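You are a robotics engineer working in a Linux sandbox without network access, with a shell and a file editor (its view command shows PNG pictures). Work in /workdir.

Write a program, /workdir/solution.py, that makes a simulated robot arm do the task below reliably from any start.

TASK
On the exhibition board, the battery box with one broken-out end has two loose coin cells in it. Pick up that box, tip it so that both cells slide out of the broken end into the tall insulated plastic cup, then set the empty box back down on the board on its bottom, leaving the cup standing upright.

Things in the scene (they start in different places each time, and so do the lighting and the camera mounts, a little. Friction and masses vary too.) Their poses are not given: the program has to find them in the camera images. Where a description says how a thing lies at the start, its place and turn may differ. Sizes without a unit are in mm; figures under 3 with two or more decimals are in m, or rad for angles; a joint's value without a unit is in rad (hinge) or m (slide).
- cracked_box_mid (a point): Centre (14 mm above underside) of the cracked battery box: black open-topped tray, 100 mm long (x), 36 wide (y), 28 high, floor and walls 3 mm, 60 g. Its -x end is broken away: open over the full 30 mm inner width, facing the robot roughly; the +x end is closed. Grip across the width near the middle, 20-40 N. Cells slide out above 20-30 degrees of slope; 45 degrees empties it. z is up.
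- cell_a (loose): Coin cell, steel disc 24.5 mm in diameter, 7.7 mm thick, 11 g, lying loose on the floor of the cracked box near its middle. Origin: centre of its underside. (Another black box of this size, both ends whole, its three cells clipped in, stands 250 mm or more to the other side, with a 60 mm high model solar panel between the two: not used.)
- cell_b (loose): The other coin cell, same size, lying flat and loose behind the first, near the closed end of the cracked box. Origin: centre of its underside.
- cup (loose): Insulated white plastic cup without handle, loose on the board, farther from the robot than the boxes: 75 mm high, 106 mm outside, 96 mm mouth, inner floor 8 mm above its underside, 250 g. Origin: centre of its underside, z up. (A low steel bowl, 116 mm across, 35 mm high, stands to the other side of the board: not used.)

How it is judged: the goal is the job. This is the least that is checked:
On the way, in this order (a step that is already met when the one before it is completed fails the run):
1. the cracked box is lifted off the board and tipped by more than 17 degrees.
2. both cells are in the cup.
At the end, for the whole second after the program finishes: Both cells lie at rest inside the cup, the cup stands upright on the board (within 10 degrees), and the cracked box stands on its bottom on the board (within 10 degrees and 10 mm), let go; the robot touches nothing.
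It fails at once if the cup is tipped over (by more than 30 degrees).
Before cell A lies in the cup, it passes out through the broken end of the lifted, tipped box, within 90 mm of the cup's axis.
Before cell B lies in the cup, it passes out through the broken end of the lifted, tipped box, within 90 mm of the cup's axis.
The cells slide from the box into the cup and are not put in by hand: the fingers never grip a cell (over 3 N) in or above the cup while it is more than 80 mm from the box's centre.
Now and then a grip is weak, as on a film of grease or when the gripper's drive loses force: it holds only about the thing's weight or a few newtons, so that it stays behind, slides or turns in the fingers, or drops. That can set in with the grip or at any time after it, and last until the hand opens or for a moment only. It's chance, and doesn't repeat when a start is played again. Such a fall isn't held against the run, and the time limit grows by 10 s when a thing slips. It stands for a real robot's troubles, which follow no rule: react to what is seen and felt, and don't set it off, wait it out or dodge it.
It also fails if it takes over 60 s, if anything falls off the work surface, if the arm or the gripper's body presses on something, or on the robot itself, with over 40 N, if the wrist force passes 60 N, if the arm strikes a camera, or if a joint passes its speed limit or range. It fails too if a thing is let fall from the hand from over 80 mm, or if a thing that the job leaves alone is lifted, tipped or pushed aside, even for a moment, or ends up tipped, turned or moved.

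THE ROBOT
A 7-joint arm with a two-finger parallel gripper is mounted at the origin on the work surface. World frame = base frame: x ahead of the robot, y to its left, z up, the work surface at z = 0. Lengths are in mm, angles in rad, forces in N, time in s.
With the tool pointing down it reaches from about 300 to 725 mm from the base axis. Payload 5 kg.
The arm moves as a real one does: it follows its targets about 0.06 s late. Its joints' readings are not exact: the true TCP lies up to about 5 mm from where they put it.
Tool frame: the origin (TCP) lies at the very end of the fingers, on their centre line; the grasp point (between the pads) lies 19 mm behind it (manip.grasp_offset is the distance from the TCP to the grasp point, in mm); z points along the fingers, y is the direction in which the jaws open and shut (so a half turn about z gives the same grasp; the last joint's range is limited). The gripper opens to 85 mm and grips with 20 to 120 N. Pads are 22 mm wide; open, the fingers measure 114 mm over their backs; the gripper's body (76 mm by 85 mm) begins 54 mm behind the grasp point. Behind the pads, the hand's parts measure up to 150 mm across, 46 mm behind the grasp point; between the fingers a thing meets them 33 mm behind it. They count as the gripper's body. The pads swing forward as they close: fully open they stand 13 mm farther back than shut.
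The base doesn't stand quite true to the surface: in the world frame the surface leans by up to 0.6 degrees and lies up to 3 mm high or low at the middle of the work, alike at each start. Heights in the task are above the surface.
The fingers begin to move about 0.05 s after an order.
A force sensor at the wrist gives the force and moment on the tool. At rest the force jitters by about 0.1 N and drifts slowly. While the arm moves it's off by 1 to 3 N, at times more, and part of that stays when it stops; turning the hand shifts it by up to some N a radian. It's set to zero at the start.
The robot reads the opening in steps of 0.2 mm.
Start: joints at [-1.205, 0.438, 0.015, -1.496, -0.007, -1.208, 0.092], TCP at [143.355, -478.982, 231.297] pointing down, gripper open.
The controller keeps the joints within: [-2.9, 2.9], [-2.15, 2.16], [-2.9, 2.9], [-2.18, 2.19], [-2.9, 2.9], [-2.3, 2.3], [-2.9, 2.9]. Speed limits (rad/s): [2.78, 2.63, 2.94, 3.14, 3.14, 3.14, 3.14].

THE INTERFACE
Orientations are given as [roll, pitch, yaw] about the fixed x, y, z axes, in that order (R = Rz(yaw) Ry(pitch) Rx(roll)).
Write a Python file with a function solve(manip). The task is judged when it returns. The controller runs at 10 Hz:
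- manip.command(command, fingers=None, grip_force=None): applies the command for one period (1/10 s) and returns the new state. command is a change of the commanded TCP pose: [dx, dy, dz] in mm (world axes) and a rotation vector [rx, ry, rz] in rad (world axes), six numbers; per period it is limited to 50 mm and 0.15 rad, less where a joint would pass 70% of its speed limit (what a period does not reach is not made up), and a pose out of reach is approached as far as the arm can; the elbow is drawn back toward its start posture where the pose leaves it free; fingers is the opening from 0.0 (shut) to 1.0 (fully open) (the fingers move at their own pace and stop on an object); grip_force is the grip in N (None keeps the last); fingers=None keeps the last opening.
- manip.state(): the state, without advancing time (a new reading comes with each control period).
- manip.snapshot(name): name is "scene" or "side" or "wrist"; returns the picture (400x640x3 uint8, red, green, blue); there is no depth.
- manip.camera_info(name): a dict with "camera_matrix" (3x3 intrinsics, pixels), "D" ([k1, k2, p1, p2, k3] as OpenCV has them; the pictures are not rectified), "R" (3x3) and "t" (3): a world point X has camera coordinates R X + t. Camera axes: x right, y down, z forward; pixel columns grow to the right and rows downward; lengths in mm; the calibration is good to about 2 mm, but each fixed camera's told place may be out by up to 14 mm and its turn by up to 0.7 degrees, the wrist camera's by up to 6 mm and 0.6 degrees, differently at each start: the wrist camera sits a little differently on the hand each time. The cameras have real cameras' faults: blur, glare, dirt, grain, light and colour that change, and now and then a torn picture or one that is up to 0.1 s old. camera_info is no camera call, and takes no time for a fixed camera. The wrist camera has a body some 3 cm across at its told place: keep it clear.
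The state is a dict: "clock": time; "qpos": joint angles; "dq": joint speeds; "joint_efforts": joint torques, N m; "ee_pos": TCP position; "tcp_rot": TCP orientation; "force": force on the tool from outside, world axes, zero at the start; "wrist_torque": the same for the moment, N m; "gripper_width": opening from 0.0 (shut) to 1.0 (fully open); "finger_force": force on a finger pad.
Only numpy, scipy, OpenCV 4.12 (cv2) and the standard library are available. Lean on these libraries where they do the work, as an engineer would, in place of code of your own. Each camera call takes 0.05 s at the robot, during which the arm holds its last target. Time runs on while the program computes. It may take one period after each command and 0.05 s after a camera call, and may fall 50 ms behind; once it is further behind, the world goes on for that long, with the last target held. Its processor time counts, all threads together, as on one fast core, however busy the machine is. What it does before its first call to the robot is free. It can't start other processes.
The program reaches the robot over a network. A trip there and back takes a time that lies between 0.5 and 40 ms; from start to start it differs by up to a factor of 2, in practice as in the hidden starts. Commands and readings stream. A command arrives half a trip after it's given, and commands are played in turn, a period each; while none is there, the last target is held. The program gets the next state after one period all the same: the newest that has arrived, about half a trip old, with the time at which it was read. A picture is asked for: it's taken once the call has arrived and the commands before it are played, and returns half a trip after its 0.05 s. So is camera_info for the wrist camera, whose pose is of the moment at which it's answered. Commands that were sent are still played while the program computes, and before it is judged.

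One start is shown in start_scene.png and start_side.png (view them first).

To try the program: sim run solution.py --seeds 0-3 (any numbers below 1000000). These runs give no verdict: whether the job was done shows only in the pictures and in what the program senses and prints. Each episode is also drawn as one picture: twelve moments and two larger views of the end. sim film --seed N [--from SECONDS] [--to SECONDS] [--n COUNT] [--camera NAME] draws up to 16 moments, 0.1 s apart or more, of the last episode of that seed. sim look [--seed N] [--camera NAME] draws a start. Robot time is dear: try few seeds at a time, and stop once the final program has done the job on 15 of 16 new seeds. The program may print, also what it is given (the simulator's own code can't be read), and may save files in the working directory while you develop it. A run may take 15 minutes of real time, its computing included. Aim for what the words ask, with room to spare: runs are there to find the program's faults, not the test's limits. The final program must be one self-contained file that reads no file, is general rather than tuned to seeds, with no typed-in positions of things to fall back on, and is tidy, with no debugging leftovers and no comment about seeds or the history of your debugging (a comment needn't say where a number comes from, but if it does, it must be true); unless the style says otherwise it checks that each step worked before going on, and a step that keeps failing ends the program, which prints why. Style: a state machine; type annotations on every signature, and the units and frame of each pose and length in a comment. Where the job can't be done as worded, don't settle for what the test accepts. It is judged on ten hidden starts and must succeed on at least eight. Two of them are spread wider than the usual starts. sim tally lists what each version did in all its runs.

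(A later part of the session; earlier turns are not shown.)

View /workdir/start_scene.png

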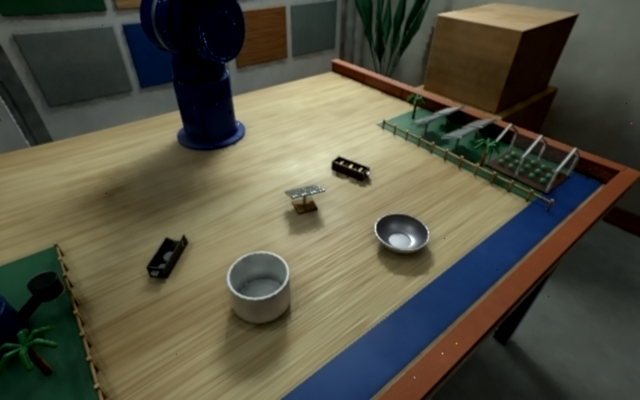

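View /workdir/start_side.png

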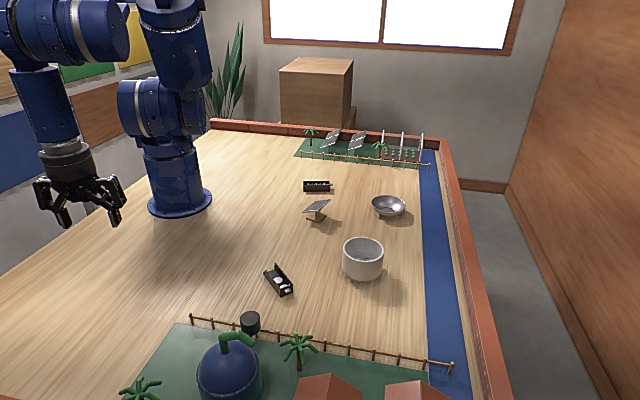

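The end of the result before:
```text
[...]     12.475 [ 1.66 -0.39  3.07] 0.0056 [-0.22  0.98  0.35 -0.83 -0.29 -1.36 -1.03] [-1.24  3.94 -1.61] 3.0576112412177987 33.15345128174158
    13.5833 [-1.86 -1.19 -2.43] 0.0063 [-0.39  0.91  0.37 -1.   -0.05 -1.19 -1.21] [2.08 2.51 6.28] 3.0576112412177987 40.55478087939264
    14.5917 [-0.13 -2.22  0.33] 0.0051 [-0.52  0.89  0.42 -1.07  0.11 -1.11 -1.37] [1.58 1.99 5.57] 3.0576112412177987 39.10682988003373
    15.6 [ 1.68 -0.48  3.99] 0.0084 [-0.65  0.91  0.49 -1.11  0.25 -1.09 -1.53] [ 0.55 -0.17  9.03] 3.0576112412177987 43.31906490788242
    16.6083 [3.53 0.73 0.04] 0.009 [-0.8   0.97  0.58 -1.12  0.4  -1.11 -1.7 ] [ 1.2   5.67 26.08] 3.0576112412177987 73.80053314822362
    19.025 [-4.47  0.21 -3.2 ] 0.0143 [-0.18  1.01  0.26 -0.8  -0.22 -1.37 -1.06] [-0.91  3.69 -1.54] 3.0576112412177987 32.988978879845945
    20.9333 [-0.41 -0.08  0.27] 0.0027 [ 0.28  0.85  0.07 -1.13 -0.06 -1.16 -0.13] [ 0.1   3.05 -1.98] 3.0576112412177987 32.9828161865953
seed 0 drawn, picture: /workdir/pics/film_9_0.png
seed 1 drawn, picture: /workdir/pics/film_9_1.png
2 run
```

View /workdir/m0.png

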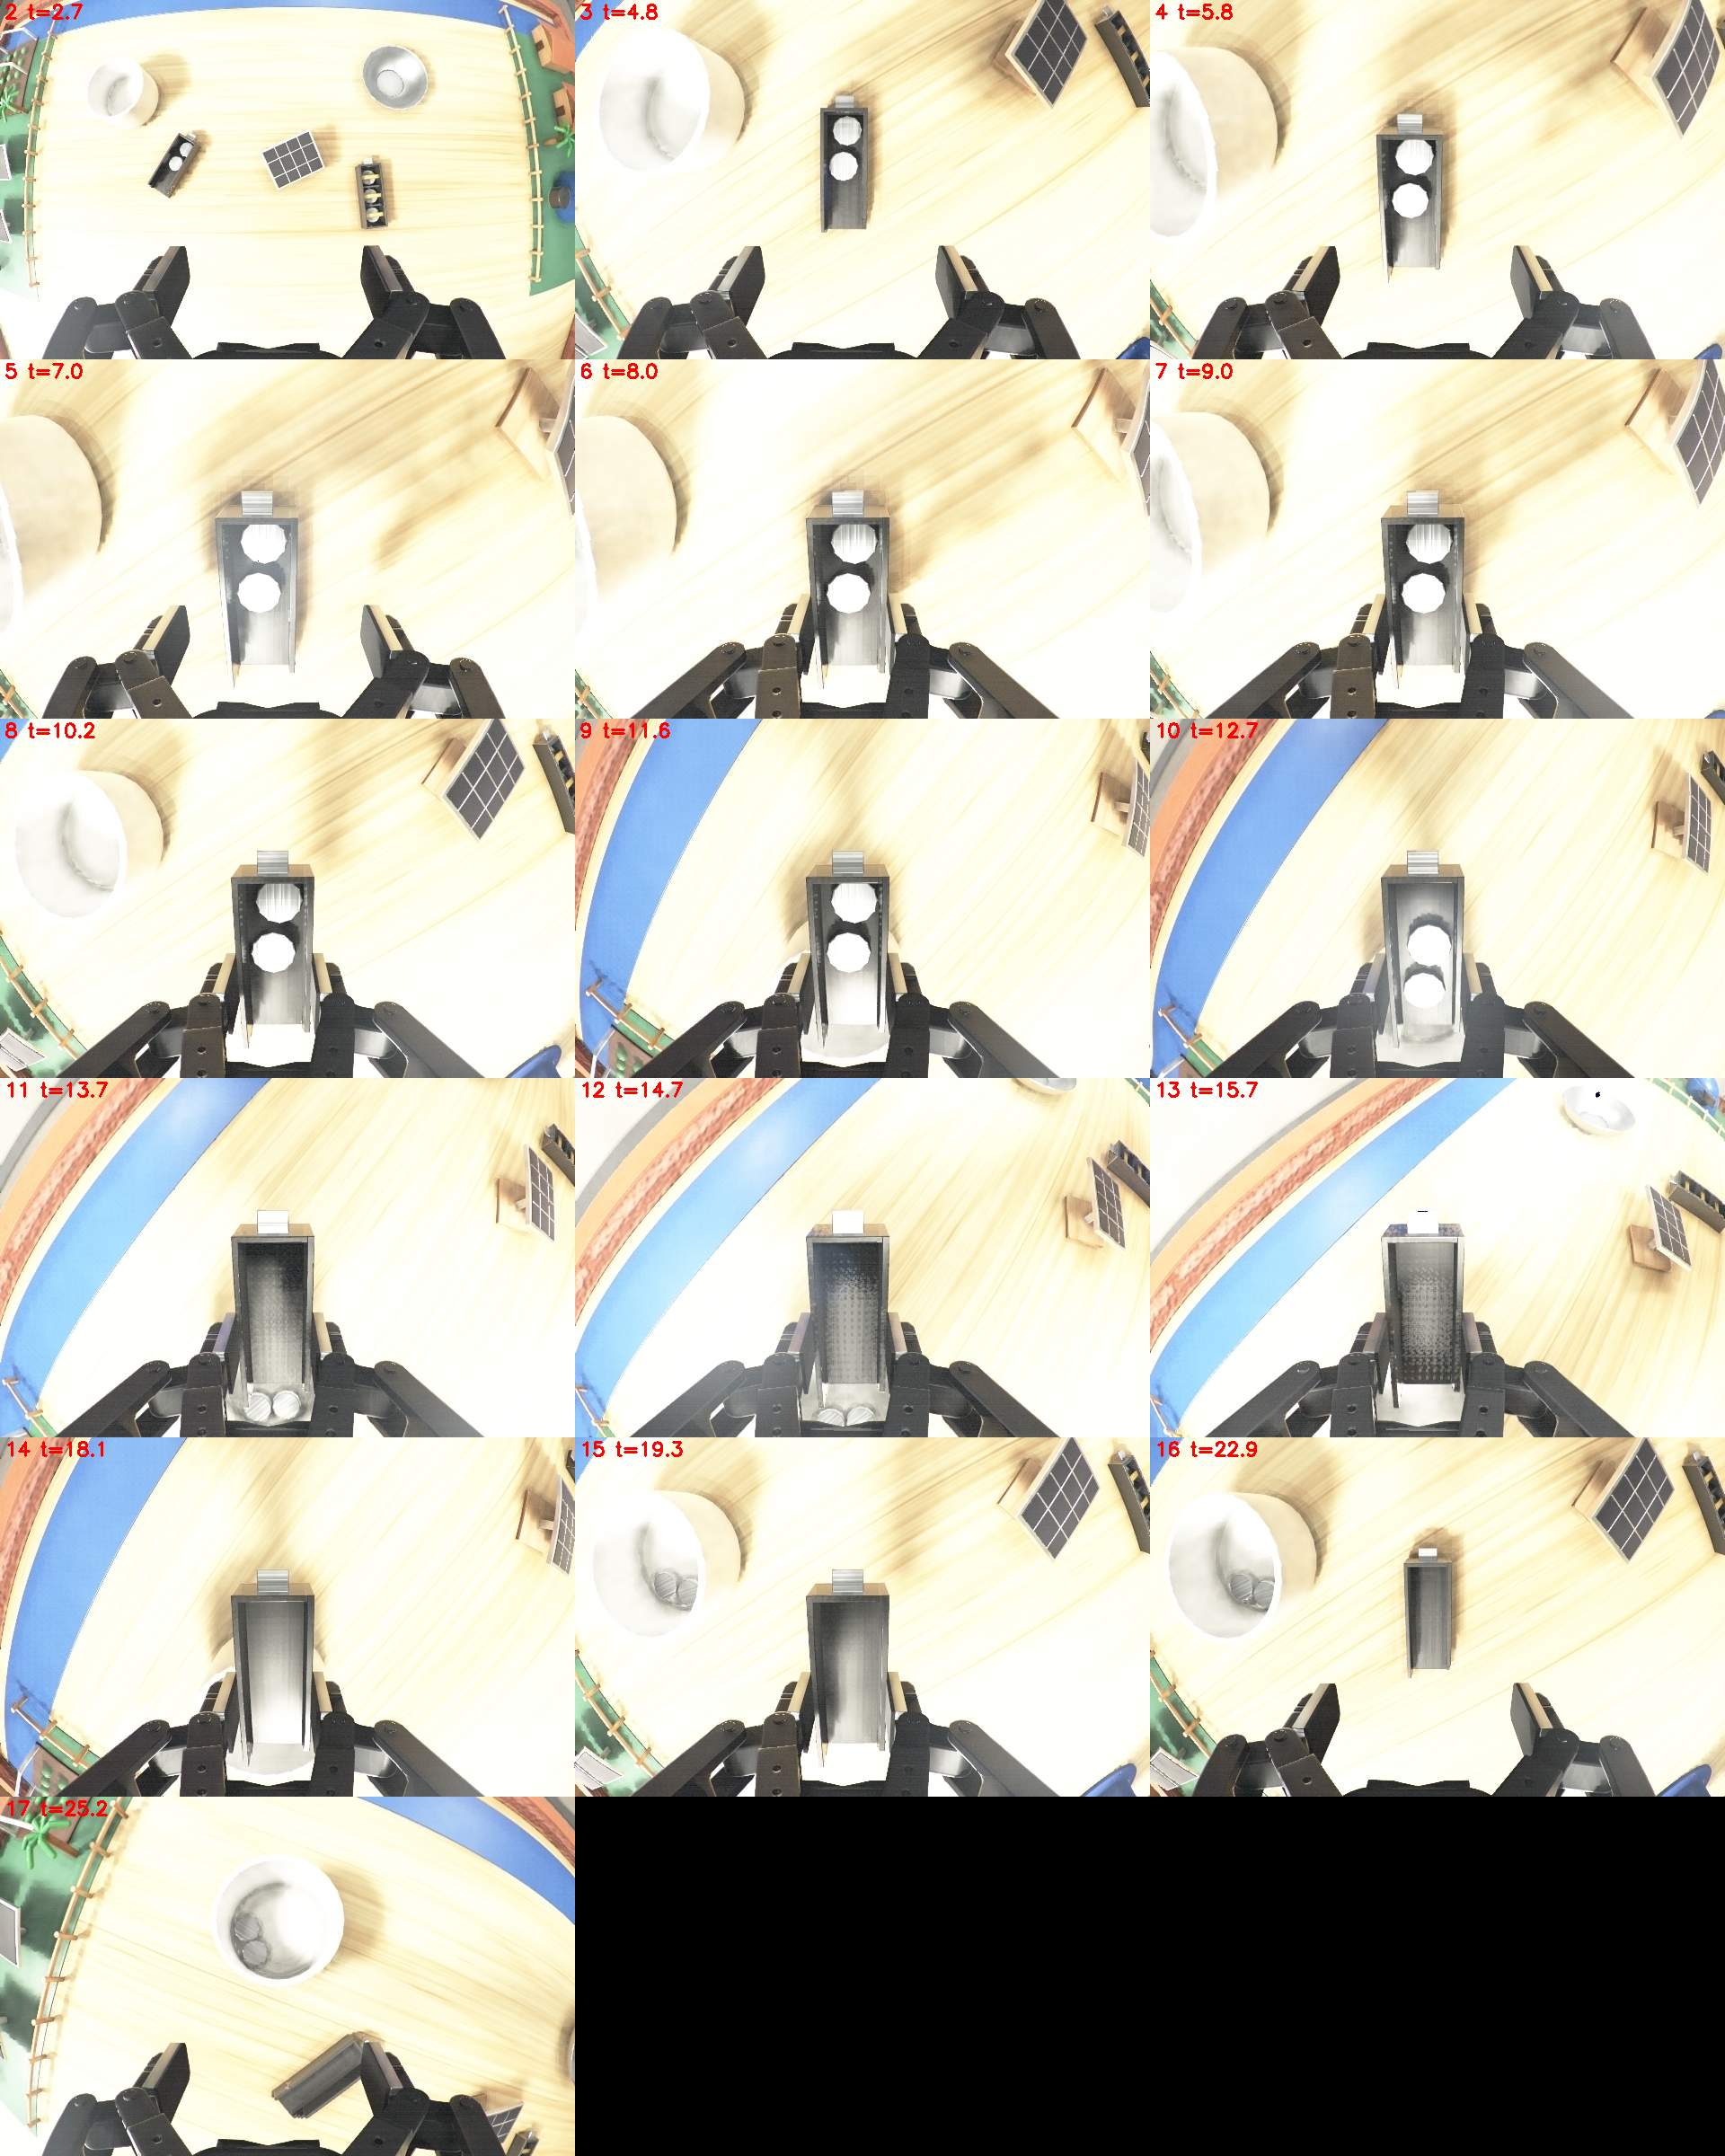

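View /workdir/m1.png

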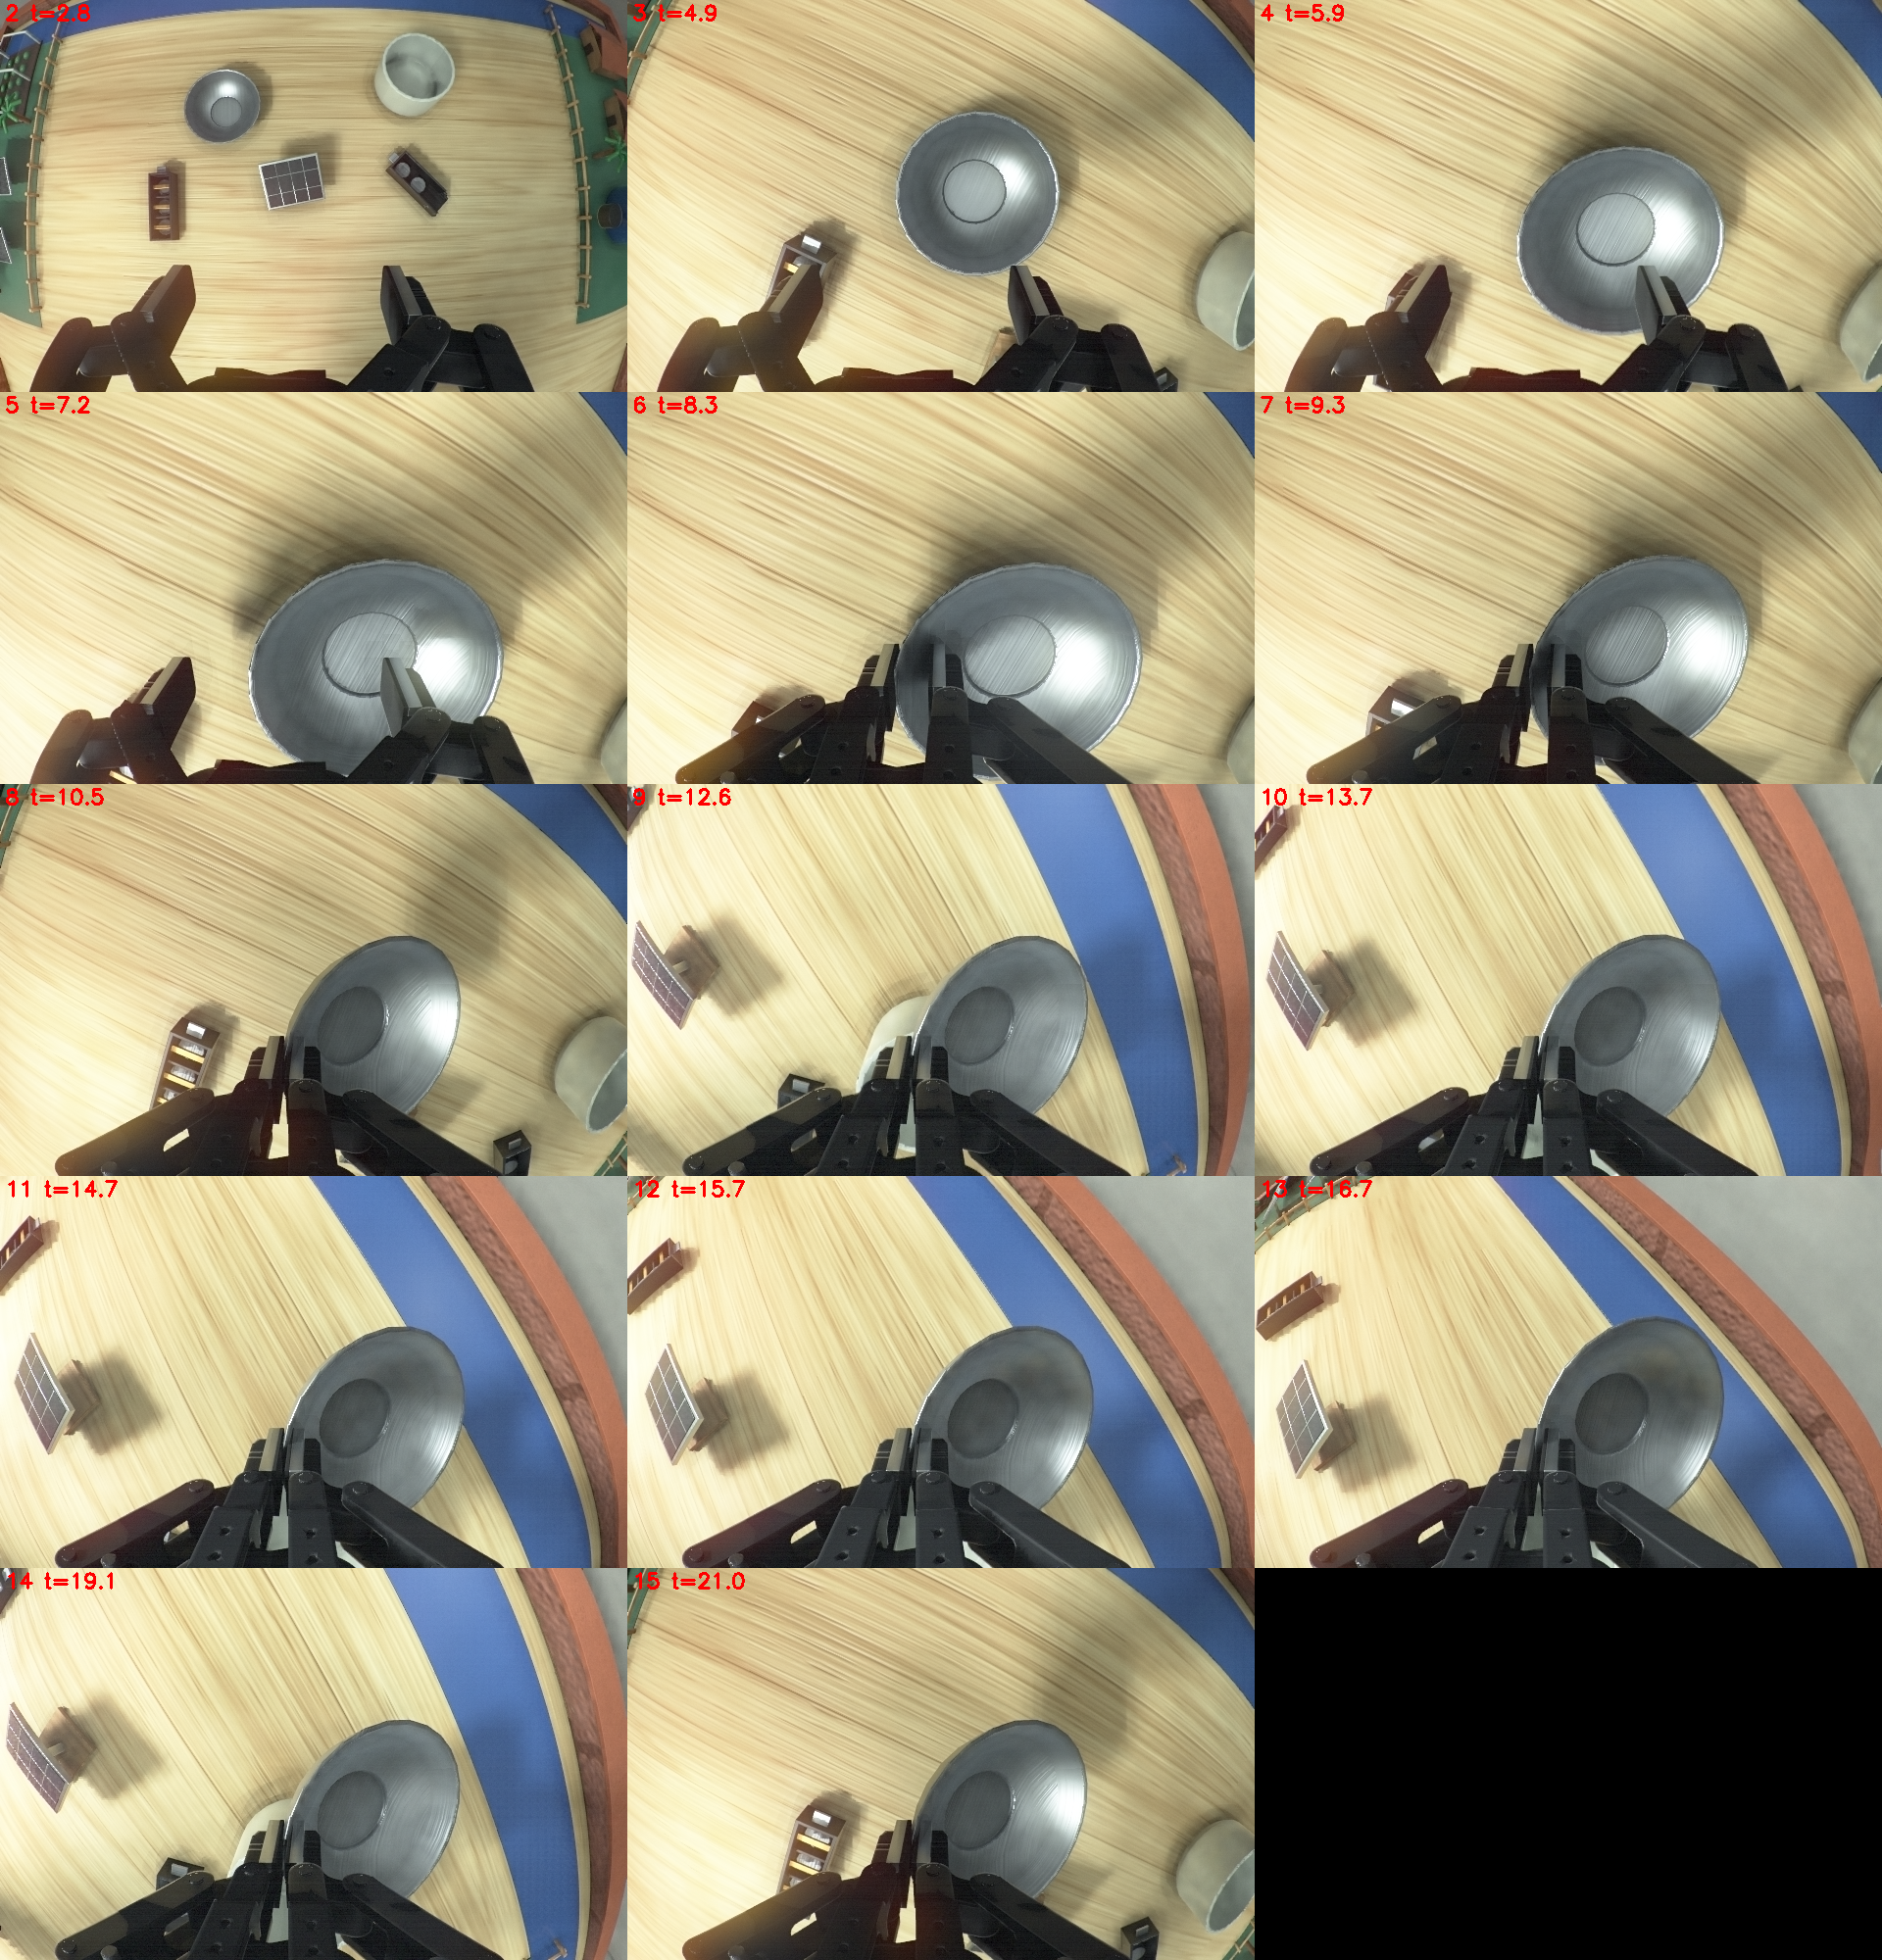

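```bash
cd /workdir; cat > an2.py <<'E'
import cv2,numpy as np,pickle,glob
from scipy.spatial.transform import Rotation as Rot
from scipy.optimize import least_squares
np.set_printoptions(precision=2,suppress=True,linewidth=170)
L,P=pickle.load(open('data/p2_33750.pkl','rb'))
for s in L:
    if 4.2<s['clock']<10.3 or 20<s['clock']<22.3: print(round(s['clock'],2),s['ee_pos'],np.degrees(s['tcp_rot']),s['force'],s['wrist_torque'],round(s['gripper_width']*85,1),round(s['finger_force'],1))
A=L+pickle.load(open('data/p2_35601.pkl','rb'))[0]
sg=(1,1,1,-1,1,-1,1)
def rots(q):
    R=np.eye(3);o=[]
    for i in range(7):
        R=R@Rot.from_euler('z' if i%2==0 else 'y',sg[i]*q[i]).as_matrix();o.append(R)
    return np.hstack(o)
M=np.vstack([rots(s['qpos']) for s in A]);b=np.concatenate([s['ee_pos'] for s in A])
x=np.linalg.lstsq(M,b,rcond=1e-6)[0];print(x.reshape(7,3),np.abs(M@x-b).max())
cv2.imwrite('m.png',np.vstack([np.hstack([cv2.resize(P[i][1][90:400,170:450,::-1],None,fx=2.3,fy=2.3,interpolation=cv2.INTER_CUBIC) for i in r]) for r in ((3,4,5),(8,12,16))]))
E
python3 an2.py
```

View /workdir/m.png

```text
4.28 [494.74 182.78 100.93] [-179.91  -11.72  -30.11] [-1.57 -0.27 -0.3 ] [0.08 0.19 0.01] 85.0 0.0
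4.38 [495.14 184.09  99.67] [-179.82  -11.59  -30.77] [-2.54  0.18 -0.94] [0.05 0.2  0.01] 85.0 0.0
4.47 [495.29 183.15 100.83] [-179.77  -11.63  -31.05] [-1.87  0.06 -0.91] [0.05 0.19 0.02] 85.0 0.0
4.58 [495.37 182.56 101.99] [-179.75  -11.67  -31.12] [-2.04 -0.3  -0.59] [ 0.06  0.2  -0.  ] 85.0 0.0
4.67 [495.17 182.51 102.15] [-179.8   -11.66  -31.09] [-2.17 -0.65 -0.64] [0.05 0.2  0.01] 85.0 0.0
4.87 [493.92 182.65 100.1 ] [179.98 -11.43 -30.87] [-1.62 -0.56 -0.34] [0.06 0.18 0.01] 85.0 0.0
4.97 [493.75 184.09  97.43] [179.91 -10.6  -30.4 ] [-2.83  0.89  0.5 ] [0.13 0.25 0.02] 85.0 0.0
5.07 [499.4  178.33  89.55] [179.74  -8.66 -30.46] [-2.41 -1.38 -1.53] [ 0.04  0.2  -0.01] 85.0 0.0
5.17 [507.82 172.88  74.5 ] [179.74  -5.34 -30.69] [-3.18 -2.94 -2.27] [0.01 0.13 0.01] 85.0 0.0
5.27 [515.51 168.54  58.07] [179.83  -2.   -31.04] [-0.32 -2.43 -0.7 ] [-0.01  0.04  0.01] 85.0 0.0
5.37 [518.97 164.45  47.23] [179.74  -0.08 -31.37] [-1.52 -0.9  -0.76] [-0.04  0.01  0.02] 85.0 0.0
5.47 [517.37 166.29  45.06] [179.73   0.46 -31.06] [-2.15 -0.01  0.79] [0.03 0.05 0.01] 85.0 0.0
5.57 [515.27 167.91  45.11] [179.64   0.51 -30.77] [-2.67 -0.44  0.32] [0.01 0.09 0.  ] 85.0 0.0
5.67 [515.9  168.    46.48] [179.66   0.33 -30.72] [-1.81 -0.26  0.43] [-0.02  0.07  0.02] 85.0 0.0
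5.86 [517.66 167.92  48.58] [179.83   0.14 -30.75] [-2.16 -0.6  -0.19] [-0.02  0.08  0.03] 85.0 0.0
5.96 [517.77 168.1   49.14] [179.91   0.16 -30.8 ] [-1.85  0.02  0.03] [0.01 0.07 0.02] 85.0 0.0
6.06 [519.32 166.55  48.56] [179.97  -0.12 -30.91] [-1.82 -0.25  0.82] [-0.02  0.08  0.01] 85.0 0.0
6.16 [520.84 166.6   41.1 ] [-179.86   -0.27  -30.98] [-2.85 -0.39  1.16] [0.01 0.07 0.01] 85.0 0.0
6.26 [520.16 166.98  29.13] [-179.93   -0.09  -30.98] [-3.66 -1.27  0.64] [0.   0.08 0.03] 85.0 0.0
6.36 [519.02 166.97  17.91] [179.96   0.1  -30.99] [-2.44 -0.59 -0.31] [-0.01  0.09  0.  ] 85.0 0.0
6.46 [518.15 166.45  10.74] [179.87   0.18 -31.01] [-2.33 -0.52 -0.83] [-0.02  0.07  0.02] 85.0 0.0
6.56 [517.84 166.13   8.28] [179.87   0.17 -31.02] [-2.86 -0.89 -0.5 ] [-0.02  0.09  0.02] 85.0 0.0
6.66 [519.23 166.68   9.1 ] [-179.97    0.06  -31.03] [-1.46 -0.25  0.12] [-0.01  0.05  0.01] 85.0 0.0
6.76 [520.09 167.12   9.97] [-179.86   -0.02  -31.03] [-2.28 -0.35  0.15] [-0.01  0.08  0.02] 85.0 0.0
6.86 [520.43 167.18  10.59] [-179.81   -0.06  -31.04] [-2.28 -0.39  0.17] [-0.    0.1  -0.01] 85.0 0.0
7.05 [520.32 167.02  10.32] [-179.84   -0.06  -31.01] [-2.26 -0.73  0.09] [-0.03  0.09  0.02] 81.6 0.0
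7.15 [519.97 167.59   9.8 ] [-179.81    0.03  -31.02] [-2.27  0.01  0.18] [-0.   0.1  0. ] 68.2 0.0
7.25 [520.26 167.05   9.76] [-179.84   -0.02  -31.05] [-2.3  -0.11 -0.25] [-0.04  0.08  0.01] 53.9 0.0
7.35 [520.41 166.89   9.82] [-179.84   -0.05  -31.06] [-1.73  0.19  0.68] [0.07 0.02 0.01] 38.6 0.3
7.45 [520.66 167.11  10.08] [-179.8    -0.08  -31.04] [-2.34 -0.35 -0.97] [-0.02  0.11  0.03] 35.0 35.0
7.55 [520.59 167.2   10.01] [-179.8    -0.07  -31.03] [-4.28 -1.27  8.56] [-0.27  0.53  0.01] 35.0 36.0
7.65 [520.6  167.16  10.01] [-179.79   -0.07  -31.05] [-5.17 -1.01  9.16] [-0.22  0.71  0.02] 35.0 36.1
7.75 [520.61 167.17  10.  ] [-179.79   -0.08  -31.05] [-6.03 -1.31 10.07] [-0.3   0.88  0.03] 35.0 36.2
7.85 [520.7  167.2   10.04] [-179.78   -0.09  -31.05] [-5.48 -1.31  9.11] [-0.31  0.79 -0.  ] 35.0 36.1
7.95 [520.76 167.24  10.03] [-179.77   -0.09  -31.05] [-5.65 -1.28  9.89] [-0.34  0.84 -0.01] 35.0 36.2
8.13 [520.92 167.32  10.04] [-179.75   -0.12  -31.03] [-2.26 -1.67  2.67] [-0.3   0.17  0.01] 35.0 35.4
8.23 [521.12 167.98  10.42] [-179.66   -0.09  -31.04] [-2.3  -0.26 -0.71] [0.   0.09 0.02] 35.0 35.0
8.33 [518.69 167.05  11.29] [179.96   0.17 -31.02] [-2.27 -1.73 -1.15] [-0.02  0.11  0.02] 35.0 35.0
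8.43 [516.84 166.47  15.83] [179.68   0.35 -30.99] [-3.19 -1.09 -1.46] [-0.03  0.09  0.02] 35.0 35.0
8.53 [517.87 167.14  23.95] [179.83   0.2  -30.95] [-2.31  0.34 -1.39] [0.   0.11 0.01] 35.0 35.0
8.63 [519.42 167.75  29.9 ] [-179.96    0.    -30.93] [-1.88 -1.35 -1.24] [-0.01  0.08  0.01] 35.0 35.0
8.73 [519.43 167.58  31.09] [-179.95   -0.03  -30.94] [-1.95 -0.3  -0.9 ] [-0.    0.08  0.01] 35.0 35.0
8.83 [519.25 167.45  31.38] [-179.96   -0.02  -30.94] [-2.32 -0.3  -1.3 ] [-0.01  0.09 -0.  ] 35.0 35.0
8.93 [519.45 167.47  31.79] [-179.93   -0.05  -30.95] [-2.71 -0.31 -1.08] [0.01 0.1  0.01] 35.0 35.0
9.12 [519.48 167.43  32.25] [-179.95   -0.06  -30.92] [-2.1  -0.57 -0.77] [-0.02  0.09  0.02] 35.0 35.0
9.22 [517.88 167.22  32.7 ] [179.87   0.16 -30.93] [-2.39 -0.42 -1.83] [-0.    0.08  0.01] 35.0 35.0
9.32 [514.9  165.82  36.1 ] [179.37   0.53 -30.96] [-1.82 -0.34 -2.49] [-0.02  0.1   0.01] 35.0 35.0
9.43 [514.53 165.61  49.93] [179.28   0.6  -30.96] [-1.99  0.23  0.05] [-0.01  0.1   0.01] 35.0 35.0
9.53 [516.3 166.1  70.2] [179.51   0.39 -30.97] [-2.31  0.27 -1.59] [-0.    0.06  0.03] 35.0 35.0
9.62 [517.79 166.5   89.14] [179.72   0.2  -30.98] [ 0.04 -0.47  0.42] [-0.    0.08  0.01] 35.0 35.0
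9.72 [518.74 166.88 102.22] [179.87   0.09 -30.98] [-2.51 -0.28 -1.12] [-0.    0.06  0.03] 35.0 35.0
9.82 [518.65 167.21 107.53] [179.91   0.11 -30.96] [-1.66 -0.5  -0.44] [-0.03  0.07  0.02] 35.0 35.0
9.93 [517.88 167.33 107.83] [179.85   0.19 -30.93] [-2.25 -0.24 -1.33] [0.01 0.1  0.01] 35.0 35.0
10.03 [517.63 166.83 107.94] [179.81   0.17 -30.96] [-2.3  -0.05 -1.51] [-0.03  0.09  0.02] 35.0 35.0
10.12 [517.65 166.63 108.18] [179.81   0.15 -30.97] [-2.15 -0.1  -1.36] [-0.    0.09  0.01] 35.0 35.0
20.04 [519.84 168.16  39.49] [-179.88    0.06  -30.98] [-3.07 -1.18 -1.36] [-0.01  0.1   0.  ] 35.0 35.8
20.14 [519.04 168.05  24.85] [-179.97    0.14  -30.97] [-1.85 -1.85 -1.39] [-0.    0.1   0.02] 35.0 35.8
20.24 [518.41 167.71  15.63] [179.94   0.18 -30.97] [-2.99 -0.62 -1.47] [0.   0.09 0.01] 35.0 35.8
20.34 [518.81 167.45  12.66] [179.95   0.1  -30.98] [-2.04 -0.45 -1.09] [-0.02  0.08 -0.  ] 35.0 35.8
20.44 [519.19 167.01  12.82] [179.94  -0.01 -30.99] [-2.05 -0.03 -0.47] [-0.01  0.08  0.02] 35.0 35.8
20.54 [519.24 166.46  12.99] [179.89  -0.07 -30.97] [-2.12 -0.3  -0.45] [0.   0.09 0.01] 35.0 35.8
20.64 [518.86 166.47  13.06] [179.9   -0.04 -30.96] [-2.01 -0.52 -0.82] [-0.02  0.07  0.01] 35.0 35.8
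20.74 [518.52 166.51  13.1 ] [179.9   -0.02 -30.96] [-2.36 -0.28 -1.08] [-0.    0.07  0.01] 35.0 35.8
20.84 [518.76 166.7   13.2 ] [179.98  -0.06 -30.96] [-2.07 -0.24 -0.52] [-0.    0.06  0.02] 35.0 35.8
20.94 [518.85 166.82  12.52] [-179.98   -0.08  -30.96] [-2.6  -0.81 -0.67] [-0.01  0.07  0.02] 35.0 35.8
21.04 [518.56 166.74  10.81] [179.97  -0.03 -30.96] [-2.7  -0.34 -0.74] [-0.02  0.08  0.02] 35.0 35.8
21.14 [518.89 166.93   9.89] [179.96  -0.01 -30.98] [-27.54  -0.83  63.21] [-0.05  4.67  0.02] 35.0 43.1
21.24 [519.44 166.89   9.98] [179.99  -0.07 -31.  ] [-13.2    0.3   32.89] [ 0.21  2.01 -0.03] 35.0 39.6
21.34 [519.42 166.92   9.97] [179.99  -0.07 -30.98] [-13.    -0.74  33.49] [ 0.02  1.98 -0.05] 35.0 39.8
21.44 [519.6  167.04   9.71] [-179.97   -0.09  -30.97] [-3.39 -0.66 -0.02] [-0.04  0.12  0.01] 38.4 0.0
21.54 [519.36 167.11   8.85] [-179.98   -0.06  -30.97] [-2.68 -0.1   0.35] [-0.02  0.09  0.02] 52.9 0.0
21.64 [518.98 167.07   8.29] [179.98  -0.01 -30.97] [-2.22 -0.   -0.08] [-0.01  0.08  0.02] 67.5 0.0
21.74 [519.66 167.27   8.5 ] [-179.97   -0.05  -30.97] [-2.13 -0.15  0.12] [-0.02  0.07  0.02] 80.8 0.0
21.84 [519.95 167.36   8.77] [-179.93   -0.08  -30.98] [-1.92 -0.1   0.24] [-0.    0.07  0.01] 85.0 0.0
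21.94 [519.97 167.39   8.79] [-179.93   -0.09  -30.97] [-2.13 -0.06  0.22] [-0.    0.09  0.02] 85.0 0.0
22.04 [520.09 167.55   8.9 ] [-179.9    -0.09  -30.97] [-2.34 -0.23  0.12] [-0.01  0.09  0.01] 85.0 0.0
22.14 [517.96 166.86  10.96] [179.79   0.18 -30.96] [-1.5   0.23 -1.94] [0.   0.06 0.02] 85.0 0.0
22.24 [514.61 165.44  27.16] [179.26   0.56 -30.98] [-3.62 -0.77 -0.76] [0.01 0.09 0.01] 85.0 0.0
[[ -0.    49.9  330.98]
 [ -0.    49.9  210.07]
 [  0.   -41.34 210.07]
 [  0.   -41.34 170.36]
 [ -0.   -29.92 170.36]
 [  0.   -29.92 179.4 ]
 [ -0.    -0.   179.39]] 6.821210263296962e-13
```

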